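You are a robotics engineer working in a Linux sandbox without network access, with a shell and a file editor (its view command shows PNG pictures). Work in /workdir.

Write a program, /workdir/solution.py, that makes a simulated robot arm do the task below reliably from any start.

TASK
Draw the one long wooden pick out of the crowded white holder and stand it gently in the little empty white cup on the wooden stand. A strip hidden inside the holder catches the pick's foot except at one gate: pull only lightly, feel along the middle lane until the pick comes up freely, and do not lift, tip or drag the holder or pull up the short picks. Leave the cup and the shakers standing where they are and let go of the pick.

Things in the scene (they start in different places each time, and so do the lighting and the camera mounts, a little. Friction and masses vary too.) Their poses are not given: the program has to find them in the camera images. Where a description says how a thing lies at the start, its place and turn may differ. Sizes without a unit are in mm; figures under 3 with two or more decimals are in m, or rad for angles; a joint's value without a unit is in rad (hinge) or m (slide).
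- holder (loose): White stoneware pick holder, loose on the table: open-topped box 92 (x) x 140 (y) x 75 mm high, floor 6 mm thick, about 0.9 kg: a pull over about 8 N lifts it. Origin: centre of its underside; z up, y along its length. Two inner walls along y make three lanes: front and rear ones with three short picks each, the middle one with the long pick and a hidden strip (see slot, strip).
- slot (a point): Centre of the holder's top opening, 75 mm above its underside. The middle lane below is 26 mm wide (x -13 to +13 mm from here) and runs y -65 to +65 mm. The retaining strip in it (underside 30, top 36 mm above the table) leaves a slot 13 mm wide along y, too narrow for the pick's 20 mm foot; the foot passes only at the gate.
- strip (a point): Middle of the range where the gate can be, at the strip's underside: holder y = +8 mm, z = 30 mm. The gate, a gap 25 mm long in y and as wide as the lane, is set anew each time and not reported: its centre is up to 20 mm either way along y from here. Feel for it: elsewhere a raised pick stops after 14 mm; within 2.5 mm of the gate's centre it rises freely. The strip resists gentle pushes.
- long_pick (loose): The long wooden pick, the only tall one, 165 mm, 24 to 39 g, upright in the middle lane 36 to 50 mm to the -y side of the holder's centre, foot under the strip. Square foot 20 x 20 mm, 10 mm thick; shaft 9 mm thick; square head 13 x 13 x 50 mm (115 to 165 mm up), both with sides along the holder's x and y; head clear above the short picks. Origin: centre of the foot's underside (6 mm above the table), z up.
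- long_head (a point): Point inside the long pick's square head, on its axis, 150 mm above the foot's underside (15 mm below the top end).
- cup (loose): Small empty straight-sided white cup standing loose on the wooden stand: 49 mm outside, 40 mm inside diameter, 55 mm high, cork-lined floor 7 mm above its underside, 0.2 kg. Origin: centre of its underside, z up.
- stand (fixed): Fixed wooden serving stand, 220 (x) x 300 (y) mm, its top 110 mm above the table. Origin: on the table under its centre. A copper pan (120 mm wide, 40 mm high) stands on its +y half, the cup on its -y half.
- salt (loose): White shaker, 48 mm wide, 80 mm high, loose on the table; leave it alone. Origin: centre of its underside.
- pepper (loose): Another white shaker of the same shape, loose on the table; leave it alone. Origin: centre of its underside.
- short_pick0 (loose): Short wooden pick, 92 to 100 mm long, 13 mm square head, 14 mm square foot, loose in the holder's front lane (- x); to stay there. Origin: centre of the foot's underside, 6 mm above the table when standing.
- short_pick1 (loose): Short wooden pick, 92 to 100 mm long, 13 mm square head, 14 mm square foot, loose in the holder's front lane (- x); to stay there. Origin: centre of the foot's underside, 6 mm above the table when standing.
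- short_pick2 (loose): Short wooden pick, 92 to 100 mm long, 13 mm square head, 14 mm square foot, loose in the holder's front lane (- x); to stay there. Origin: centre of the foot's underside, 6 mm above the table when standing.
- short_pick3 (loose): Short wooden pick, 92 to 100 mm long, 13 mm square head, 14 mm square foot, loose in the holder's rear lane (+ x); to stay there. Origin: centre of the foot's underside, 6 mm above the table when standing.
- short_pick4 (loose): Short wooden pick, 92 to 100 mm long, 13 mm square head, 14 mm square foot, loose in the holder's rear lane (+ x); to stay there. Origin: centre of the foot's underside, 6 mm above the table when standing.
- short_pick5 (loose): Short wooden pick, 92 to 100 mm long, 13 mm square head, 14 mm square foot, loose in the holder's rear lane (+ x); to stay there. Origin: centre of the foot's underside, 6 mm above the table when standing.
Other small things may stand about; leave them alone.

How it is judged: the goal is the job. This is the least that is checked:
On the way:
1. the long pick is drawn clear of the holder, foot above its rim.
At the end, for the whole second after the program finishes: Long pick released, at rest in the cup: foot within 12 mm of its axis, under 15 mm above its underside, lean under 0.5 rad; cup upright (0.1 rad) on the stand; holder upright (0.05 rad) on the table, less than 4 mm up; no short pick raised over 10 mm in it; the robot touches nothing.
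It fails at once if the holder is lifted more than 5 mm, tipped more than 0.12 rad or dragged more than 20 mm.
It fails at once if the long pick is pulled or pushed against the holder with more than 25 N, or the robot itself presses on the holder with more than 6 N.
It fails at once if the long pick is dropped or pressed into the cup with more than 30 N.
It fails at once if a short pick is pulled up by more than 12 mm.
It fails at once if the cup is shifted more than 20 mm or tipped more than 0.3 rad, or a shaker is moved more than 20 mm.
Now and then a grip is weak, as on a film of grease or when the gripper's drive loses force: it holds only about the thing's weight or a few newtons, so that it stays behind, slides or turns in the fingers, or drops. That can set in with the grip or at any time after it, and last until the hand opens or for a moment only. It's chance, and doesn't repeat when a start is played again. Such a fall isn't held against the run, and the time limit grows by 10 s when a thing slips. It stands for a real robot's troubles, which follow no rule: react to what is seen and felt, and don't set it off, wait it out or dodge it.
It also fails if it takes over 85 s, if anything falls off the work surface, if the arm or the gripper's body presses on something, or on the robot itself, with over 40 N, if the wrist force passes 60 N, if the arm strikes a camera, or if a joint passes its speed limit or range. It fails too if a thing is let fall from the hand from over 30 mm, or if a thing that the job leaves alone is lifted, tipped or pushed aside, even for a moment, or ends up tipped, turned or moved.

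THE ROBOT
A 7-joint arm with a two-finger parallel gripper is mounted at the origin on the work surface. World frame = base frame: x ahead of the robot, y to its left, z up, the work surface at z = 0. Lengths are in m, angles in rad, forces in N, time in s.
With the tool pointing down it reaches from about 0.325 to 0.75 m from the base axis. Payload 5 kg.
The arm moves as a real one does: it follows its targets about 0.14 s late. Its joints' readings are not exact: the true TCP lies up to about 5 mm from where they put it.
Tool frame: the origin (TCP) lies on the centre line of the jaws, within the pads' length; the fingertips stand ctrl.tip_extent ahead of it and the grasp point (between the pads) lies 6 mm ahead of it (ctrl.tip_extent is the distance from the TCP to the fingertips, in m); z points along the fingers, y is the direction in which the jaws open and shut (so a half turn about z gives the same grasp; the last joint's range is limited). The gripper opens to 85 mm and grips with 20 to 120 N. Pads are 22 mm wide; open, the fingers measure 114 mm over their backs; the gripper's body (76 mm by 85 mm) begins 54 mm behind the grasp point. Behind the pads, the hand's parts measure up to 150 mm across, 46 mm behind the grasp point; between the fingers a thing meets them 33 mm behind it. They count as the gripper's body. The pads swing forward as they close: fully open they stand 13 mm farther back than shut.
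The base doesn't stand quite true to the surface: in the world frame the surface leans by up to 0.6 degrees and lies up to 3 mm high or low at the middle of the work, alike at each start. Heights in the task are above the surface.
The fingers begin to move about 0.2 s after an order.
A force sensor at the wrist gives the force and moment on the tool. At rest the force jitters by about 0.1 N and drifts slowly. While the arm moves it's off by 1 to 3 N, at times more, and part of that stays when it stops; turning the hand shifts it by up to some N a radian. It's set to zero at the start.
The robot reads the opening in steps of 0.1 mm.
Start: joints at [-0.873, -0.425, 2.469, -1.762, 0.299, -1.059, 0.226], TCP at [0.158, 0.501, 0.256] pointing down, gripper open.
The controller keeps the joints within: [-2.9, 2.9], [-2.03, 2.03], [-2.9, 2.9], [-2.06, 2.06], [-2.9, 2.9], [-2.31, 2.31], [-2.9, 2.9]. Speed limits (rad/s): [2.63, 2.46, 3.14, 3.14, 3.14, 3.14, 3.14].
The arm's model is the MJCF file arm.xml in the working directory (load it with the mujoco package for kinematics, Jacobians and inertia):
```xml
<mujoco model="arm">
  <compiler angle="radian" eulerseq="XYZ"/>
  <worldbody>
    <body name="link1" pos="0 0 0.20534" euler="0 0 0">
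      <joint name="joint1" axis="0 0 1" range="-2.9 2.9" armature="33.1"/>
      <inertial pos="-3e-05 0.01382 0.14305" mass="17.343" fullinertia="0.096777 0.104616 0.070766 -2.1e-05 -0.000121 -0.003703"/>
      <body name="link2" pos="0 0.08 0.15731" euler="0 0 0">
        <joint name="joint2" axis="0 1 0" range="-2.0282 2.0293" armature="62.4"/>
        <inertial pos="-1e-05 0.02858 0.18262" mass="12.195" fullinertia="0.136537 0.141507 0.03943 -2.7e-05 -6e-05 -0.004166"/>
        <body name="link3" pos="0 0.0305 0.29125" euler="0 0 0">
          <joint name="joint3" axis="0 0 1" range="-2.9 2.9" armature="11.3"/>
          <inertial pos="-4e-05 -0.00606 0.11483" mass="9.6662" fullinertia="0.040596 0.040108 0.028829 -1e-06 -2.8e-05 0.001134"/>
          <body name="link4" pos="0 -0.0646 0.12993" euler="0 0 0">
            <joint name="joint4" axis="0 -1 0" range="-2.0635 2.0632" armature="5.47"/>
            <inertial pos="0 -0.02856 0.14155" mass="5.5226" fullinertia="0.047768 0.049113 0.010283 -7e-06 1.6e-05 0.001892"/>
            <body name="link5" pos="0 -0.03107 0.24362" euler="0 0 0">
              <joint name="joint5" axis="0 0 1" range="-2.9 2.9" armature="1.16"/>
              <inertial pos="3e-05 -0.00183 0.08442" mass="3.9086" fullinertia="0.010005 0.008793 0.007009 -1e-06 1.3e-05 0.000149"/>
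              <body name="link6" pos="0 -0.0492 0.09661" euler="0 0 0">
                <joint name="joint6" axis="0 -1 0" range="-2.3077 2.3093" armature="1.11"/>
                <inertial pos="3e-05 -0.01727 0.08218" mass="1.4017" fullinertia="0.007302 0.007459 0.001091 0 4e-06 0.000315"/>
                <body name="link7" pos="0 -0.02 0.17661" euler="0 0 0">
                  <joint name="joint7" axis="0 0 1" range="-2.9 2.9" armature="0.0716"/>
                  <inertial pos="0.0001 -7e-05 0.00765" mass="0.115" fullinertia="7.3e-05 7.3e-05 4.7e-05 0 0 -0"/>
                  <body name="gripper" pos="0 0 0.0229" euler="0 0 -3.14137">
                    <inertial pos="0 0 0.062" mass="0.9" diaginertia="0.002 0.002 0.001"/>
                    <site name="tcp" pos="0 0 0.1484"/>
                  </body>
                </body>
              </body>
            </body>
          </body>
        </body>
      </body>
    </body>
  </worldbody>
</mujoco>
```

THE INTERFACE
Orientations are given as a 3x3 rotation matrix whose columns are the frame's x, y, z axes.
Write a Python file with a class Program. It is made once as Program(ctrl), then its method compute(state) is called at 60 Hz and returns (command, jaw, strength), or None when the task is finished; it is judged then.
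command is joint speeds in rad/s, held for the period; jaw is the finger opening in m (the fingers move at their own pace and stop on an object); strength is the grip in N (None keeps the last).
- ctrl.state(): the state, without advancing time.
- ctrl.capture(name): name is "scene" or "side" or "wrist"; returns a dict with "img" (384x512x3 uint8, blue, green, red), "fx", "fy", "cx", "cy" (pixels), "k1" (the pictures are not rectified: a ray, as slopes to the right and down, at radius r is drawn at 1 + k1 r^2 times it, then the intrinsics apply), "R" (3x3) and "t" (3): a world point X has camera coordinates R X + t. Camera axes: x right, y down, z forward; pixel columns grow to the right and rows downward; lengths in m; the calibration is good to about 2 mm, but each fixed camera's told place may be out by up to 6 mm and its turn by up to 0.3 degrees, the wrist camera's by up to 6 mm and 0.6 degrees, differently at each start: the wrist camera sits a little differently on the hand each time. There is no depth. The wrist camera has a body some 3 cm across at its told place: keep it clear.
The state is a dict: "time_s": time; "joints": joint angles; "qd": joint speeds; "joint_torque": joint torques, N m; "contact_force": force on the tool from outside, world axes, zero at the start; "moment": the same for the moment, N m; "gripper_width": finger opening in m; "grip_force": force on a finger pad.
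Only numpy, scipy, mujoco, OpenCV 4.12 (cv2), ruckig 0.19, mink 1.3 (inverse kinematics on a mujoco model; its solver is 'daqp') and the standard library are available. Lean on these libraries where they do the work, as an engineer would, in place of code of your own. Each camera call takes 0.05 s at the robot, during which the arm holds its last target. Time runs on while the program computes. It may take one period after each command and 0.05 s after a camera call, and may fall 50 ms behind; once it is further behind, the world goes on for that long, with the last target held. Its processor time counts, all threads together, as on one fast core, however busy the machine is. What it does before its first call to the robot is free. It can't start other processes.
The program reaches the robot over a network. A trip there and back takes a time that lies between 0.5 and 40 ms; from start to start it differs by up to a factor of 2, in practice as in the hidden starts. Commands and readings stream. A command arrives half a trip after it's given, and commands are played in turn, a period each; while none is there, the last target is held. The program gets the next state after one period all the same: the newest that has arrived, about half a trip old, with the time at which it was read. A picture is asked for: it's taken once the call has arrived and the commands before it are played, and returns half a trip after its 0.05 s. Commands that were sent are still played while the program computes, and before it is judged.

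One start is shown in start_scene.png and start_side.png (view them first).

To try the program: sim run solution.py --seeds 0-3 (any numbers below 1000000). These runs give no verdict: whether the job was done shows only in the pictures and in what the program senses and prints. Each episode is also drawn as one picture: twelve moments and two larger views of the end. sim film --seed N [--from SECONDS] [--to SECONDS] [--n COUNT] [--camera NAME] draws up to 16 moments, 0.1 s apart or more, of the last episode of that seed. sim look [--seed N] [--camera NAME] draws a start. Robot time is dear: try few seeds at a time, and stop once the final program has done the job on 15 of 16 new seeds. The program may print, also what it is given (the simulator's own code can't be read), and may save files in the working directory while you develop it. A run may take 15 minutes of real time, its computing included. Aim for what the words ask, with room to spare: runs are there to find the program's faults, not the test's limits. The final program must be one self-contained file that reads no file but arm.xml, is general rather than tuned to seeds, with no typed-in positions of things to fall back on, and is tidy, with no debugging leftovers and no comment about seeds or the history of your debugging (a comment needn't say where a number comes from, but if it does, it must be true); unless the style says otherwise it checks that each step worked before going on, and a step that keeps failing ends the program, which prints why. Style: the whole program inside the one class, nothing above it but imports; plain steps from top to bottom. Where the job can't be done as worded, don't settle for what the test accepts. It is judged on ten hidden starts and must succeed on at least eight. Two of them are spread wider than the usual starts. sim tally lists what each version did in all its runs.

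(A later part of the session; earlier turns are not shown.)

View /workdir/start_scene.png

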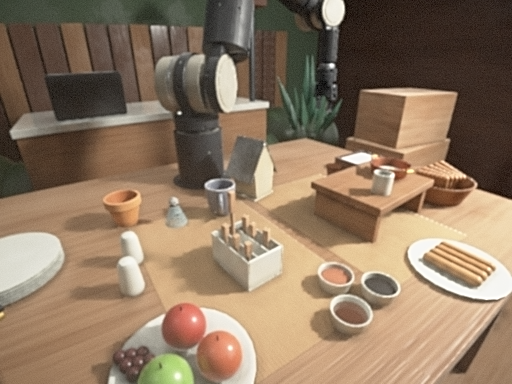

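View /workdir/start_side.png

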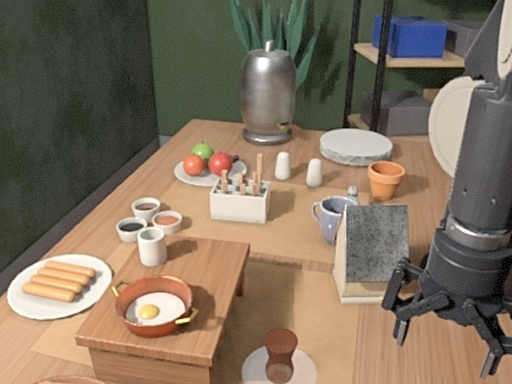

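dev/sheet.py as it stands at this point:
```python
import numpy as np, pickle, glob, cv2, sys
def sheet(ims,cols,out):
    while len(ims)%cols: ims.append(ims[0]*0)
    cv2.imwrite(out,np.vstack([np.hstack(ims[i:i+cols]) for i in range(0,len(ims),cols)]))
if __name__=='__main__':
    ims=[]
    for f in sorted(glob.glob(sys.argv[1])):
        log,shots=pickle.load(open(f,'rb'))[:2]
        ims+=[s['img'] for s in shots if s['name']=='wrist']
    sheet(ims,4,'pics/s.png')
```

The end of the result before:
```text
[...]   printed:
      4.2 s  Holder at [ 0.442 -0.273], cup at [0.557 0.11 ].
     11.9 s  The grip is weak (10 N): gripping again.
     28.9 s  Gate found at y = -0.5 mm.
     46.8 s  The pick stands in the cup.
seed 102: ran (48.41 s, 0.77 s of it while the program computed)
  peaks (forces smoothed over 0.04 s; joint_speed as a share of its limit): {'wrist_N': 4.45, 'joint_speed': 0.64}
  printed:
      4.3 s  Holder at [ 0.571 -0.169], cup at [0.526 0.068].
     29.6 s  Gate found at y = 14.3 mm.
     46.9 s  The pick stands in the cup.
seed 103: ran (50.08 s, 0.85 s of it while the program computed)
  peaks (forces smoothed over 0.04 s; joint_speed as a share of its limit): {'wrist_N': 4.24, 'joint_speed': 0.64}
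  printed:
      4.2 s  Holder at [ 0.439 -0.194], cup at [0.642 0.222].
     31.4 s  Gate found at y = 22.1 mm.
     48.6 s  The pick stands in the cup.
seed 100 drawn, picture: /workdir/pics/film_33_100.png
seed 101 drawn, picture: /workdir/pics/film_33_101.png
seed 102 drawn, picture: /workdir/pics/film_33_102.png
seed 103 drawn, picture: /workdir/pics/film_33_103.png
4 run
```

```bash
cd /workdir; sim run solution.py --seeds 104-109 | grep -v drawn
```

```text
seed 104: ran (46.2 s, 0.52 s of it while the program computed)
  peaks (forces smoothed over 0.04 s; joint_speed as a share of its limit): {'wrist_N': 4.32, 'joint_speed': 0.64}
  printed:
      4.0 s  Holder at [ 0.525 -0.174], cup at [0.636 0.244].
     26.6 s  Gate found at y = 2.4 mm.
     44.7 s  The pick stands in the cup.
seed 105: ran (45.35 s, 0.6 s of it while the program computed)
  peaks (forces smoothed over 0.04 s; joint_speed as a share of its limit): {'wrist_N': 4.54, 'joint_speed': 0.64}
  printed:
      4.1 s  Holder at [ 0.477 -0.15 ], cup at [0.453 0.253].
     26.8 s  Gate found at y = 3.1 mm.
     43.9 s  The pick stands in the cup.
seed 106: ran (50.72 s, 0.68 s of it while the program computed)
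  peaks (forces smoothed over 0.04 s; joint_speed as a share of its limit): {'wrist_N': 3.87, 'joint_speed': 0.64}
  printed:
      4.1 s  Holder at [ 0.497 -0.134], cup at [0.607 0.172].
     32.5 s  Gate found at y = 26.4 mm.
     49.2 s  The pick stands in the cup.
seed 107: ran (46.48 s, 0.54 s of it while the program computed)
  peaks (forces smoothed over 0.04 s; joint_speed as a share of its limit): {'wrist_N': 5.13, 'joint_speed': 0.64}
  printed:
      4.0 s  Holder at [ 0.514 -0.169], cup at [0.504 0.064].
     28.2 s  Gate found at y = 7.0 mm.
     45.0 s  The pick stands in the cup.
seed 108: ran (44.28 s, 0.33 s of it while the program computed)
  peaks (forces smoothed over 0.04 s; joint_speed as a share of its limit): {'wrist_N': 4.06, 'joint_speed': 0.64}
  printed:
      3.9 s  Holder at [ 0.565 -0.178], cup at [0.453 0.101].
     25.9 s  Gate found at y = -2.9 mm.
     42.8 s  The pick stands in the cup.
seed 109: ran (47.4 s, 0.34 s of it while the program computed)
  peaks (forces smoothed over 0.04 s; joint_speed as a share of its limit): {'wrist_N': 5.27, 'joint_speed': 0.64}
  printed:
      3.9 s  Holder at [0.578 0.002], cup at [0.585 0.231].
     28.9 s  Gate found at y = 11.9 mm.
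     45.9 s  The pick stands in the cup.
6 run
```

```bash
cd /workdir; sim run solution.py --seeds 110-115 | grep -v drawn; python - <<'E'
import cv2,glob,numpy as np,sys
sys.path.insert(0,'dev')
from sheet import sheet
ims=[]
for s in range(100,116):
    im=cv2.imread(glob.glob('pics/film_*_%d.png'%s)[0]); e=im[675:,600:].copy(); cv2.putText(e,str(s),(5,45),0,.8,(0,255,255),2); ims.append(e)
sheet(ims,4,'pics/ends.png')
ims=[]
for s in range(100,116):
    im=cv2.imread(glob.glob('pics/film_*_%d.png'%s)[0]); ims+= [im[:225,:300],im[450:675,900:]]
sheet(ims,8,'pics/ba.png')
E
```

View /workdir/pics/ends.png

View /workdir/pics/ba.png

```text
seed 110: ran (58.64 s, 0.64 s of it while the program computed)
  peaks (forces smoothed over 0.04 s; joint_speed as a share of its limit): {'wrist_N': 4.15, 'joint_speed': 0.64}
  printed:
      4.0 s  Holder at [ 0.576 -0.037], cup at [0.568 0.17 ].
     14.1 s  The grip gave way: 12 N, slid 0 mm.
     40.4 s  Gate found at y = -2.9 mm.
     57.1 s  The pick stands in the cup.
seed 111: ran (77.42 s, 0.69 s of it while the program computed)
  peaks (forces smoothed over 0.04 s; joint_speed as a share of its limit): {'wrist_N': 9.46, 'joint_speed': 0.64}
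  printed:
      4.1 s  Holder at [ 0.461 -0.139], cup at [0.59  0.148].
     34.6 s  The grip gave way: 13 N, slid 4 mm.
     58.5 s  Gate found at y = 17.6 mm.
     75.9 s  The pick stands in the cup.
seed 112: ran (43.18 s, 0.56 s of it while the program computed)
  peaks (forces smoothed over 0.04 s; joint_speed as a share of its limit): {'wrist_N': 5.78, 'joint_speed': 0.64}
  printed:
      4.1 s  Holder at [ 0.556 -0.108], cup at [0.53  0.134].
     24.0 s  Gate found at y = -9.6 mm.
     41.7 s  The pick stands in the cup.
seed 113: ran (47.53 s, 0.65 s of it while the program computed)
  peaks (forces smoothed over 0.04 s; joint_speed as a share of its limit): {'wrist_N': 5.02, 'joint_speed': 0.64}
  printed:
      4.0 s  Holder at [ 0.51  -0.251], cup at [0.592 0.112].
     27.4 s  Gate found at y = 5.4 mm.
     46.1 s  The pick stands in the cup.
seed 114: ran (48.88 s, 0.54 s of it while the program computed)
  peaks (forces smoothed over 0.04 s; joint_speed as a share of its limit): {'wrist_N': 5.34, 'joint_speed': 0.64}
  printed:
      4.0 s  Holder at [ 0.459 -0.196], cup at [0.62  0.101].
     28.9 s  Gate found at y = 12.0 mm.
     47.4 s  The pick stands in the cup.
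seed 115: ran (43.18 s, 0.41 s of it while the program computed)
  peaks (forces smoothed over 0.04 s; joint_speed as a share of its limit): {'wrist_N': 5.3, 'joint_speed': 0.64}
  printed:
      4.0 s  Holder at [ 0.611 -0.176], cup at [0.519 0.244].
     24.1 s  Gate found at y = -12.2 mm.
     41.7 s  The pick stands in the cup.
6 run
```

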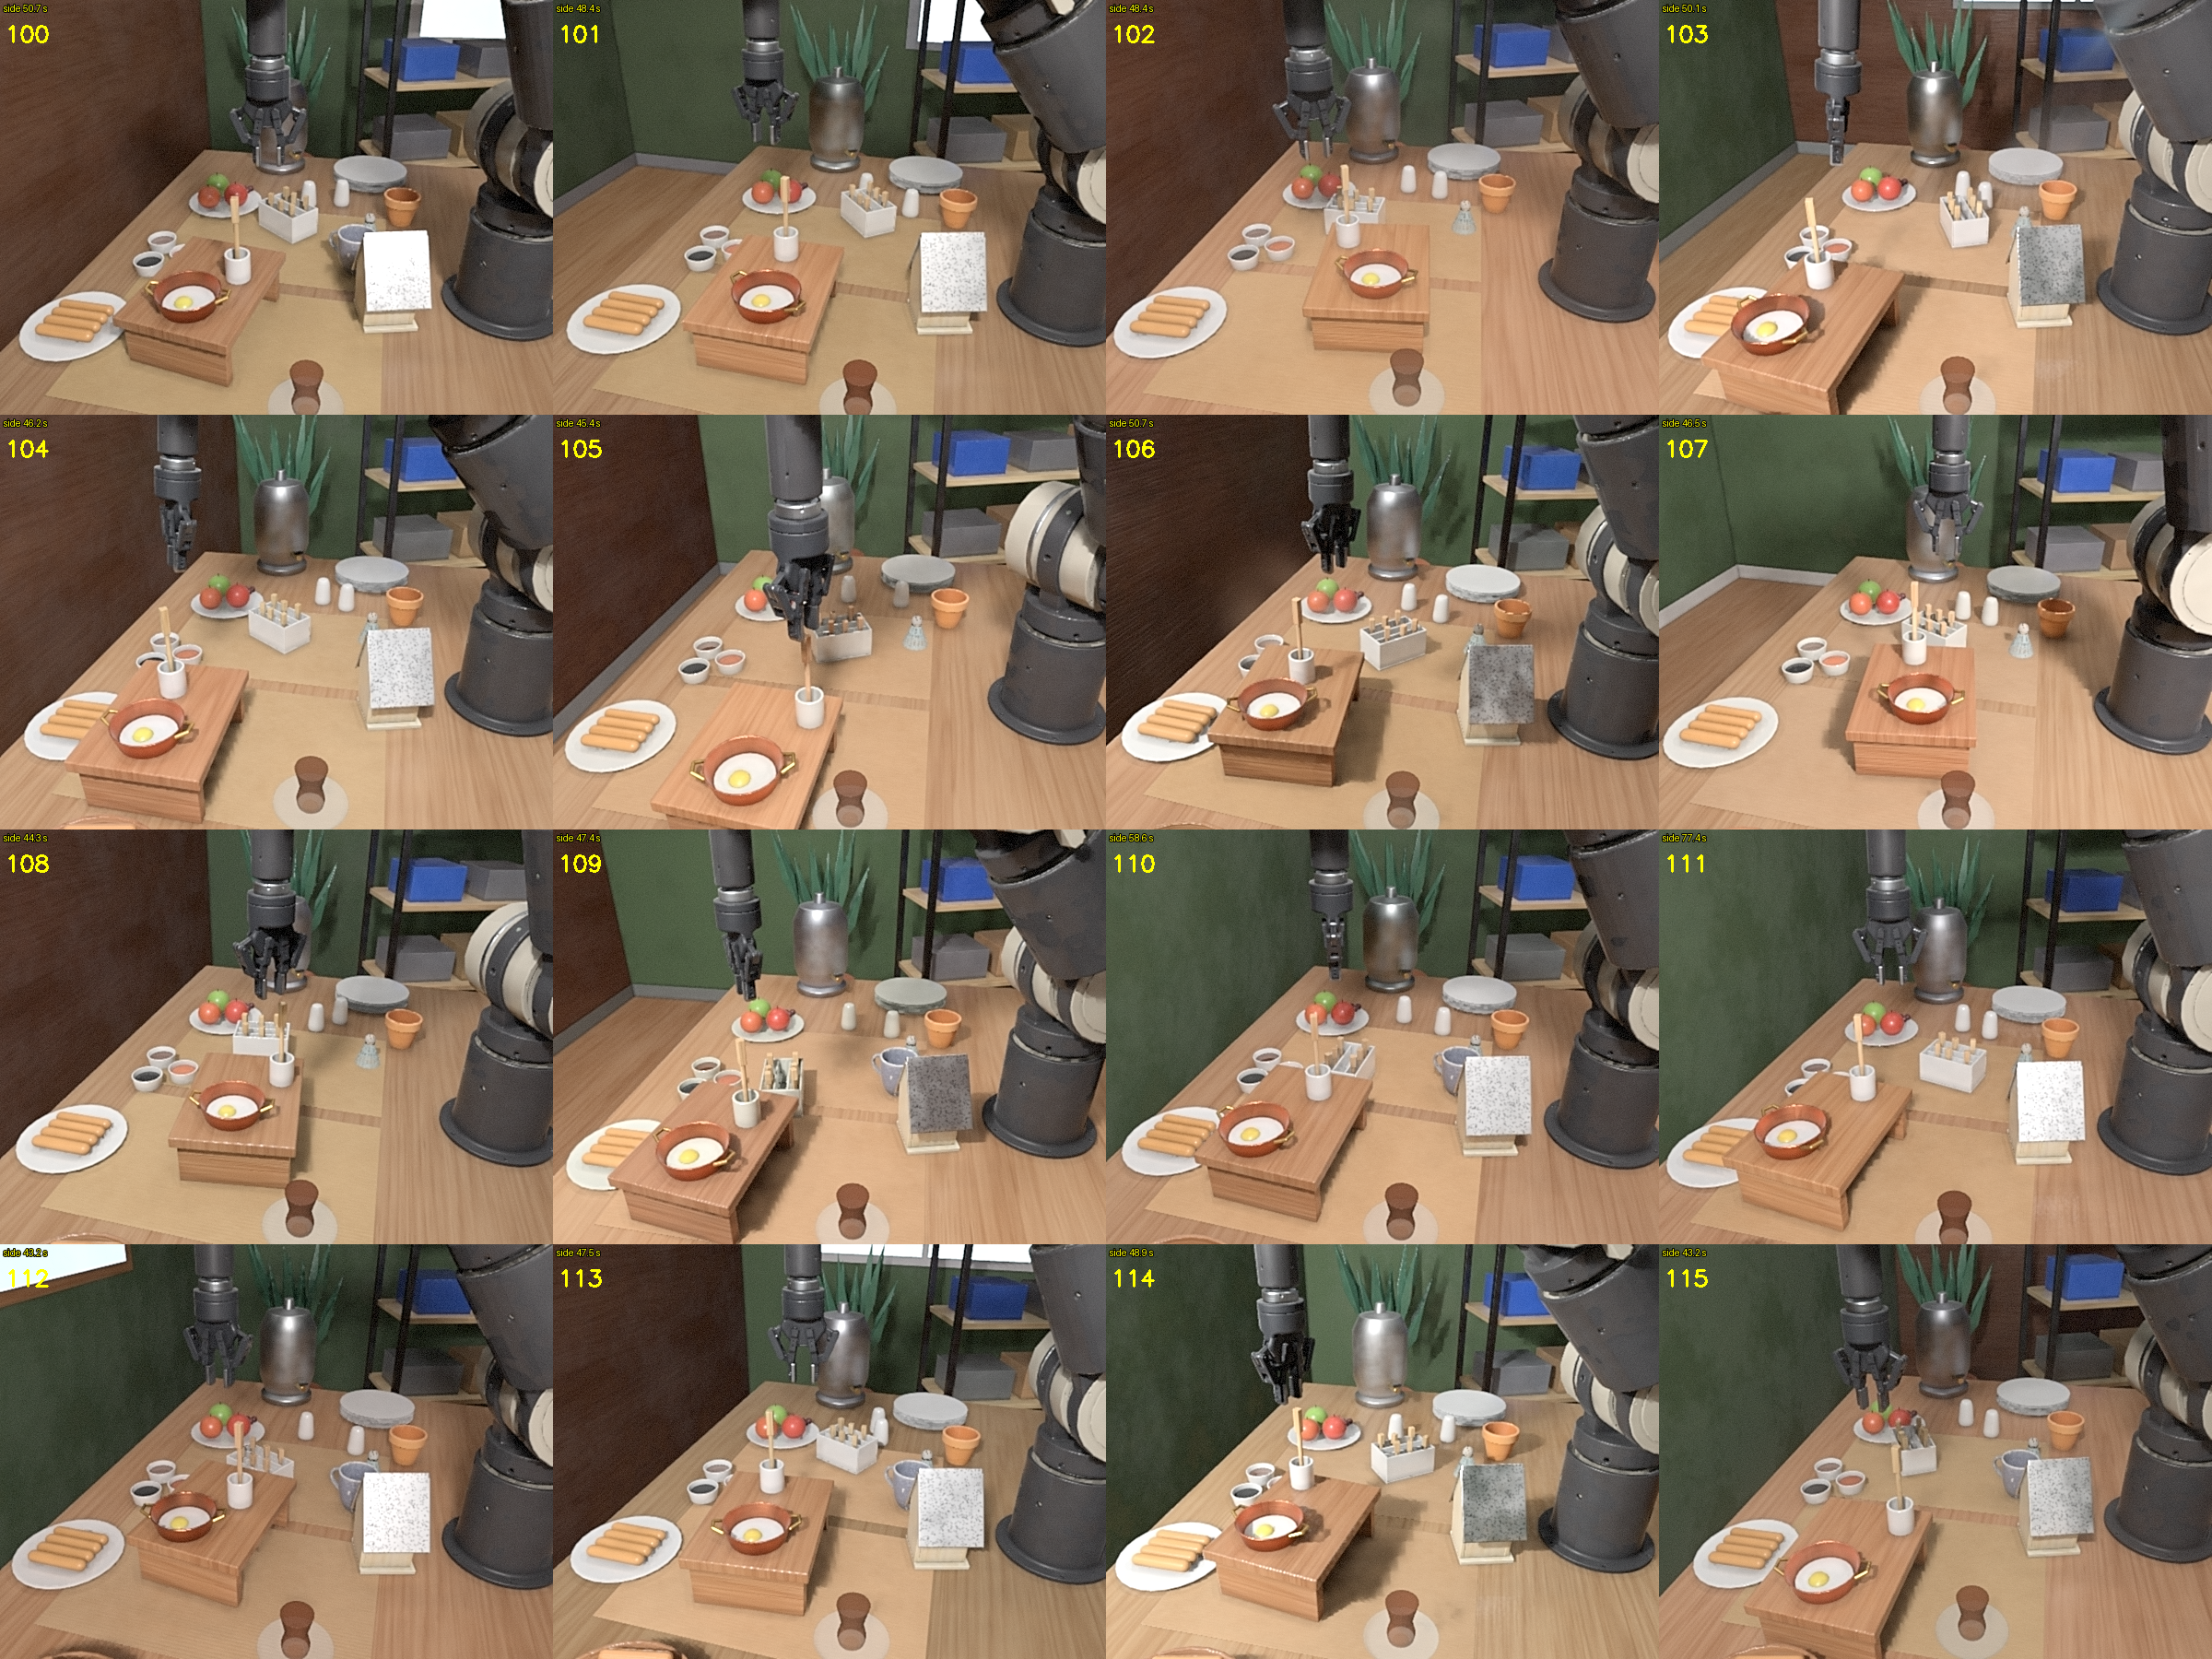

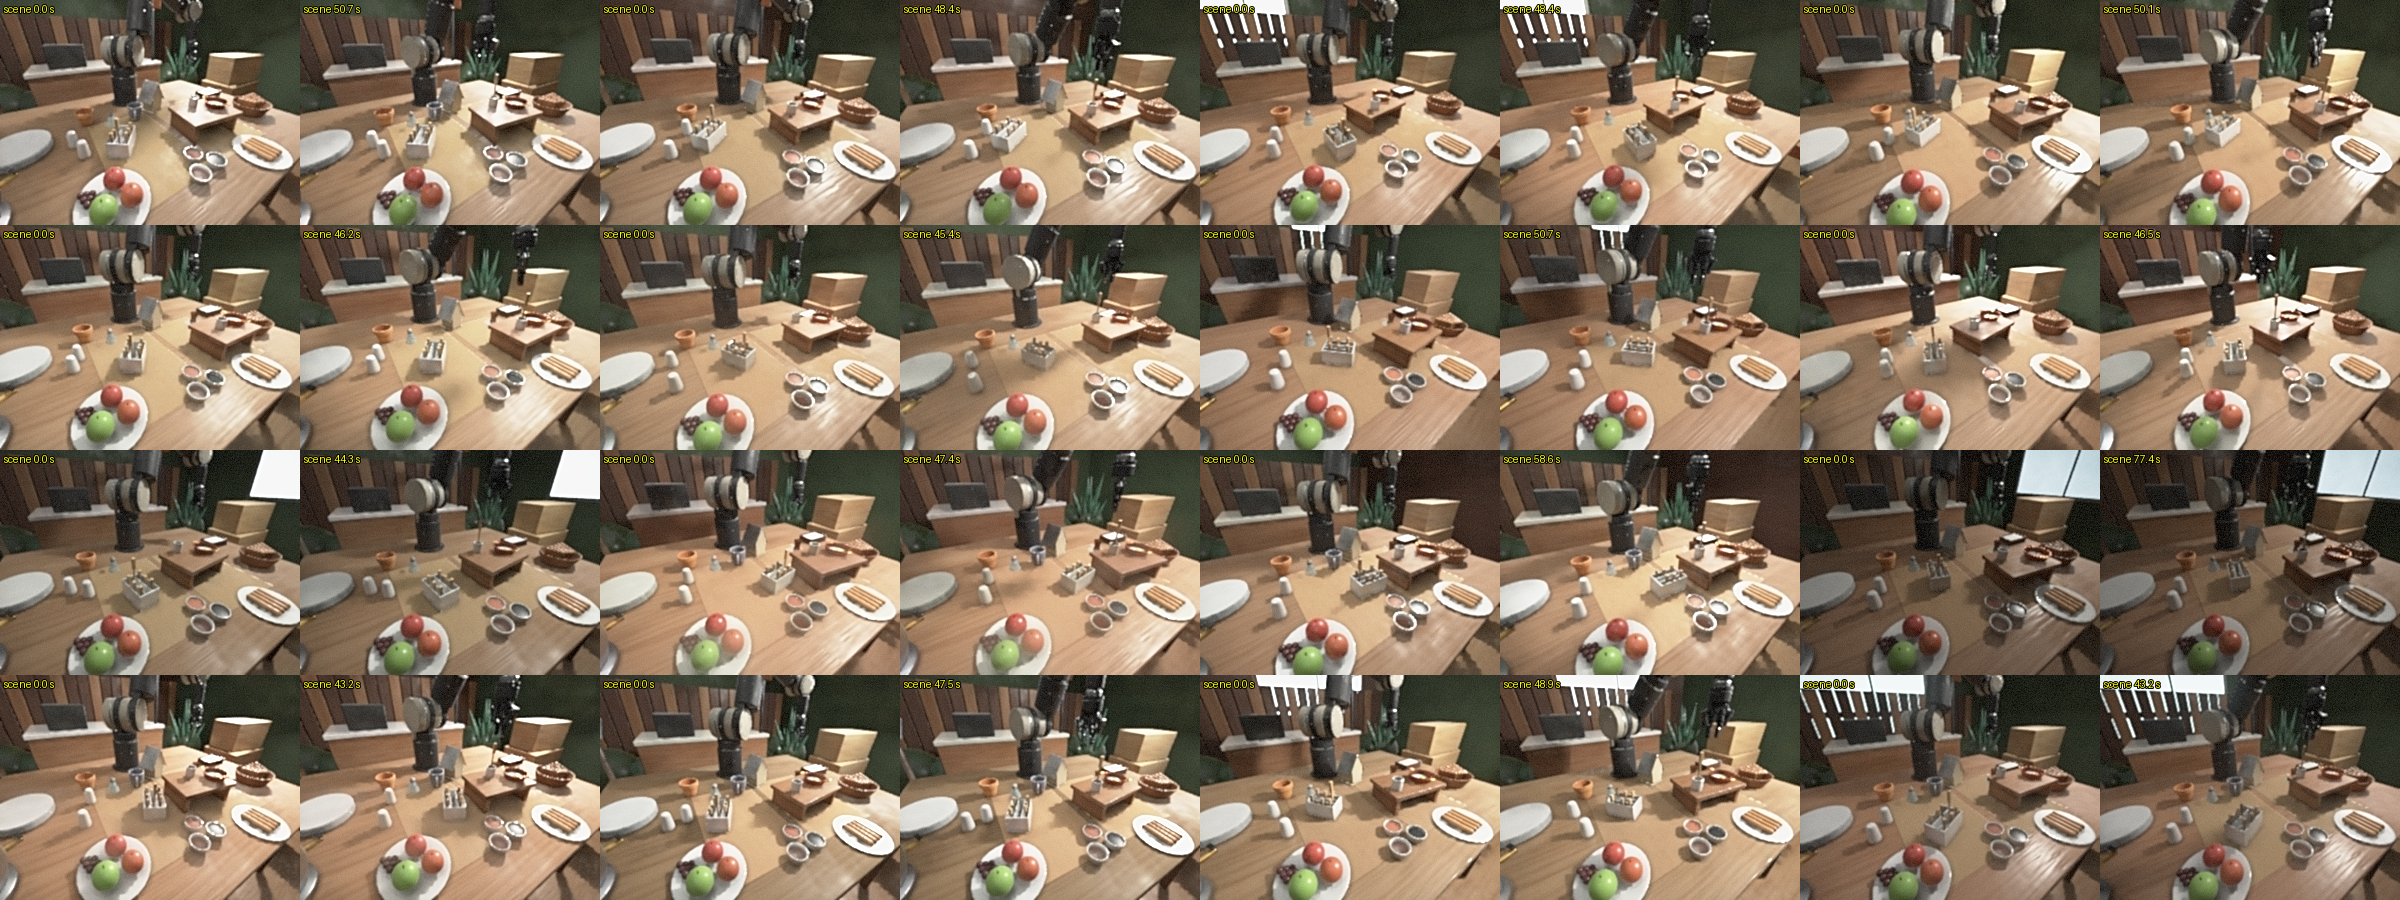

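```bash
cd /workdir; sim film --seed 111 --from 24 --to 42 --n 16 --camera wrist; sim tally; grep -n -i -E "dbg|seed|debug" solution.py; wc -l solution.py
```

```text
picture: /workdir/pics/part_2_111.png
versions 1-3: 8 runs
version 4, dev/p3.py: 2 runs, on seeds 0-1; peak wrist force 7 N, highest fall 0 mm, largest shift of a thing to be left alone 2 mm
version 5, dev/cur.py: 2 runs, on seeds 2-3; peak wrist force 5 N, highest fall 0 mm, largest shift of a thing to be left alone 0 mm
version 6, dev/cur.py: 6 runs, on seeds 4-9; peak wrist force 7 N, highest fall 0 mm, largest shift of a thing to be left alone 2 mm
version 7, dev/cur.py: 1 runs, on seeds 6; peak wrist force 5 N, highest fall 7 mm, largest shift of a thing to be left alone 0 mm
version 8, dev/cur.py: 1 runs, on seeds 5; peak wrist force 4 N, highest fall 35 mm, largest shift of a thing to be left alone 0 mm
version 9, dev/cur.py: 1 runs, on seeds 3; peak wrist force 3 N, highest fall 65 mm, largest shift of a thing to be left alone 0 mm
version 10, dev/cur.py: 1 runs, on seeds 7; peak wrist force 5 N, highest fall 59 mm, largest shift of a thing to be left alone 0 mm
version 11, dev/cur.py: 1 runs, on seeds 5; peak wrist force 46 N, highest fall 0 mm, largest shift of a thing to be left alone 0 mm
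version 12, dev/cur.py: 1 runs, on seeds 7; peak wrist force 14 N, highest fall 0 mm, largest shift of a thing to be left alone 0 mm
version 13, dev/cur.py: 1 runs, on seeds 10; peak wrist force 5 N, highest fall 0 mm, largest shift of a thing to be left alone 0 mm
version 14, dev/cur.py: 4 runs, on seeds 11-14; peak wrist force 53 N, highest fall 0 mm, largest shift of a thing to be left alone 0 mm
version 15, solution.py as it stands: 16 runs, on seeds 100-115; peak wrist force 10 N, highest fall 0 mm, largest shift of a thing to be left alone 0 mm
807 solution.py
```

View /workdir/pics/part_2_111.png

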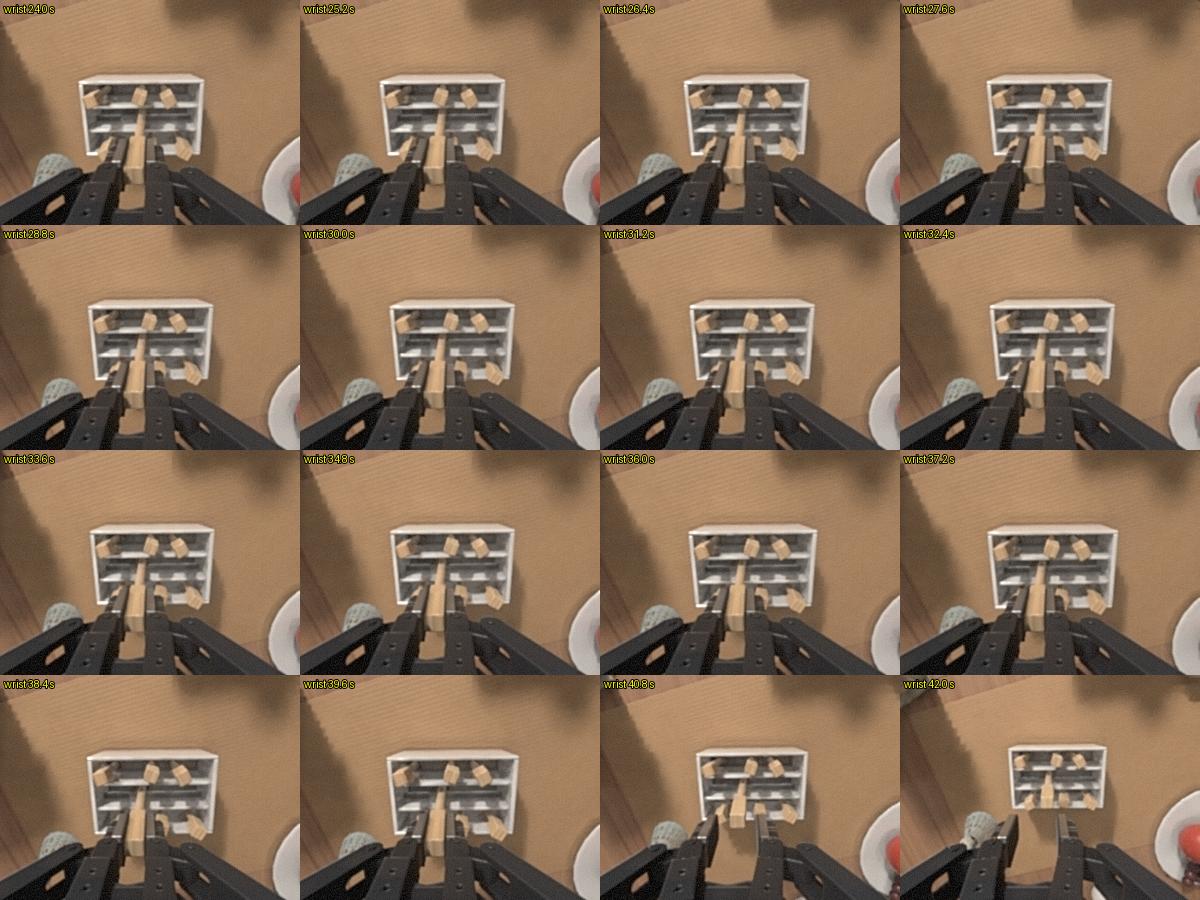

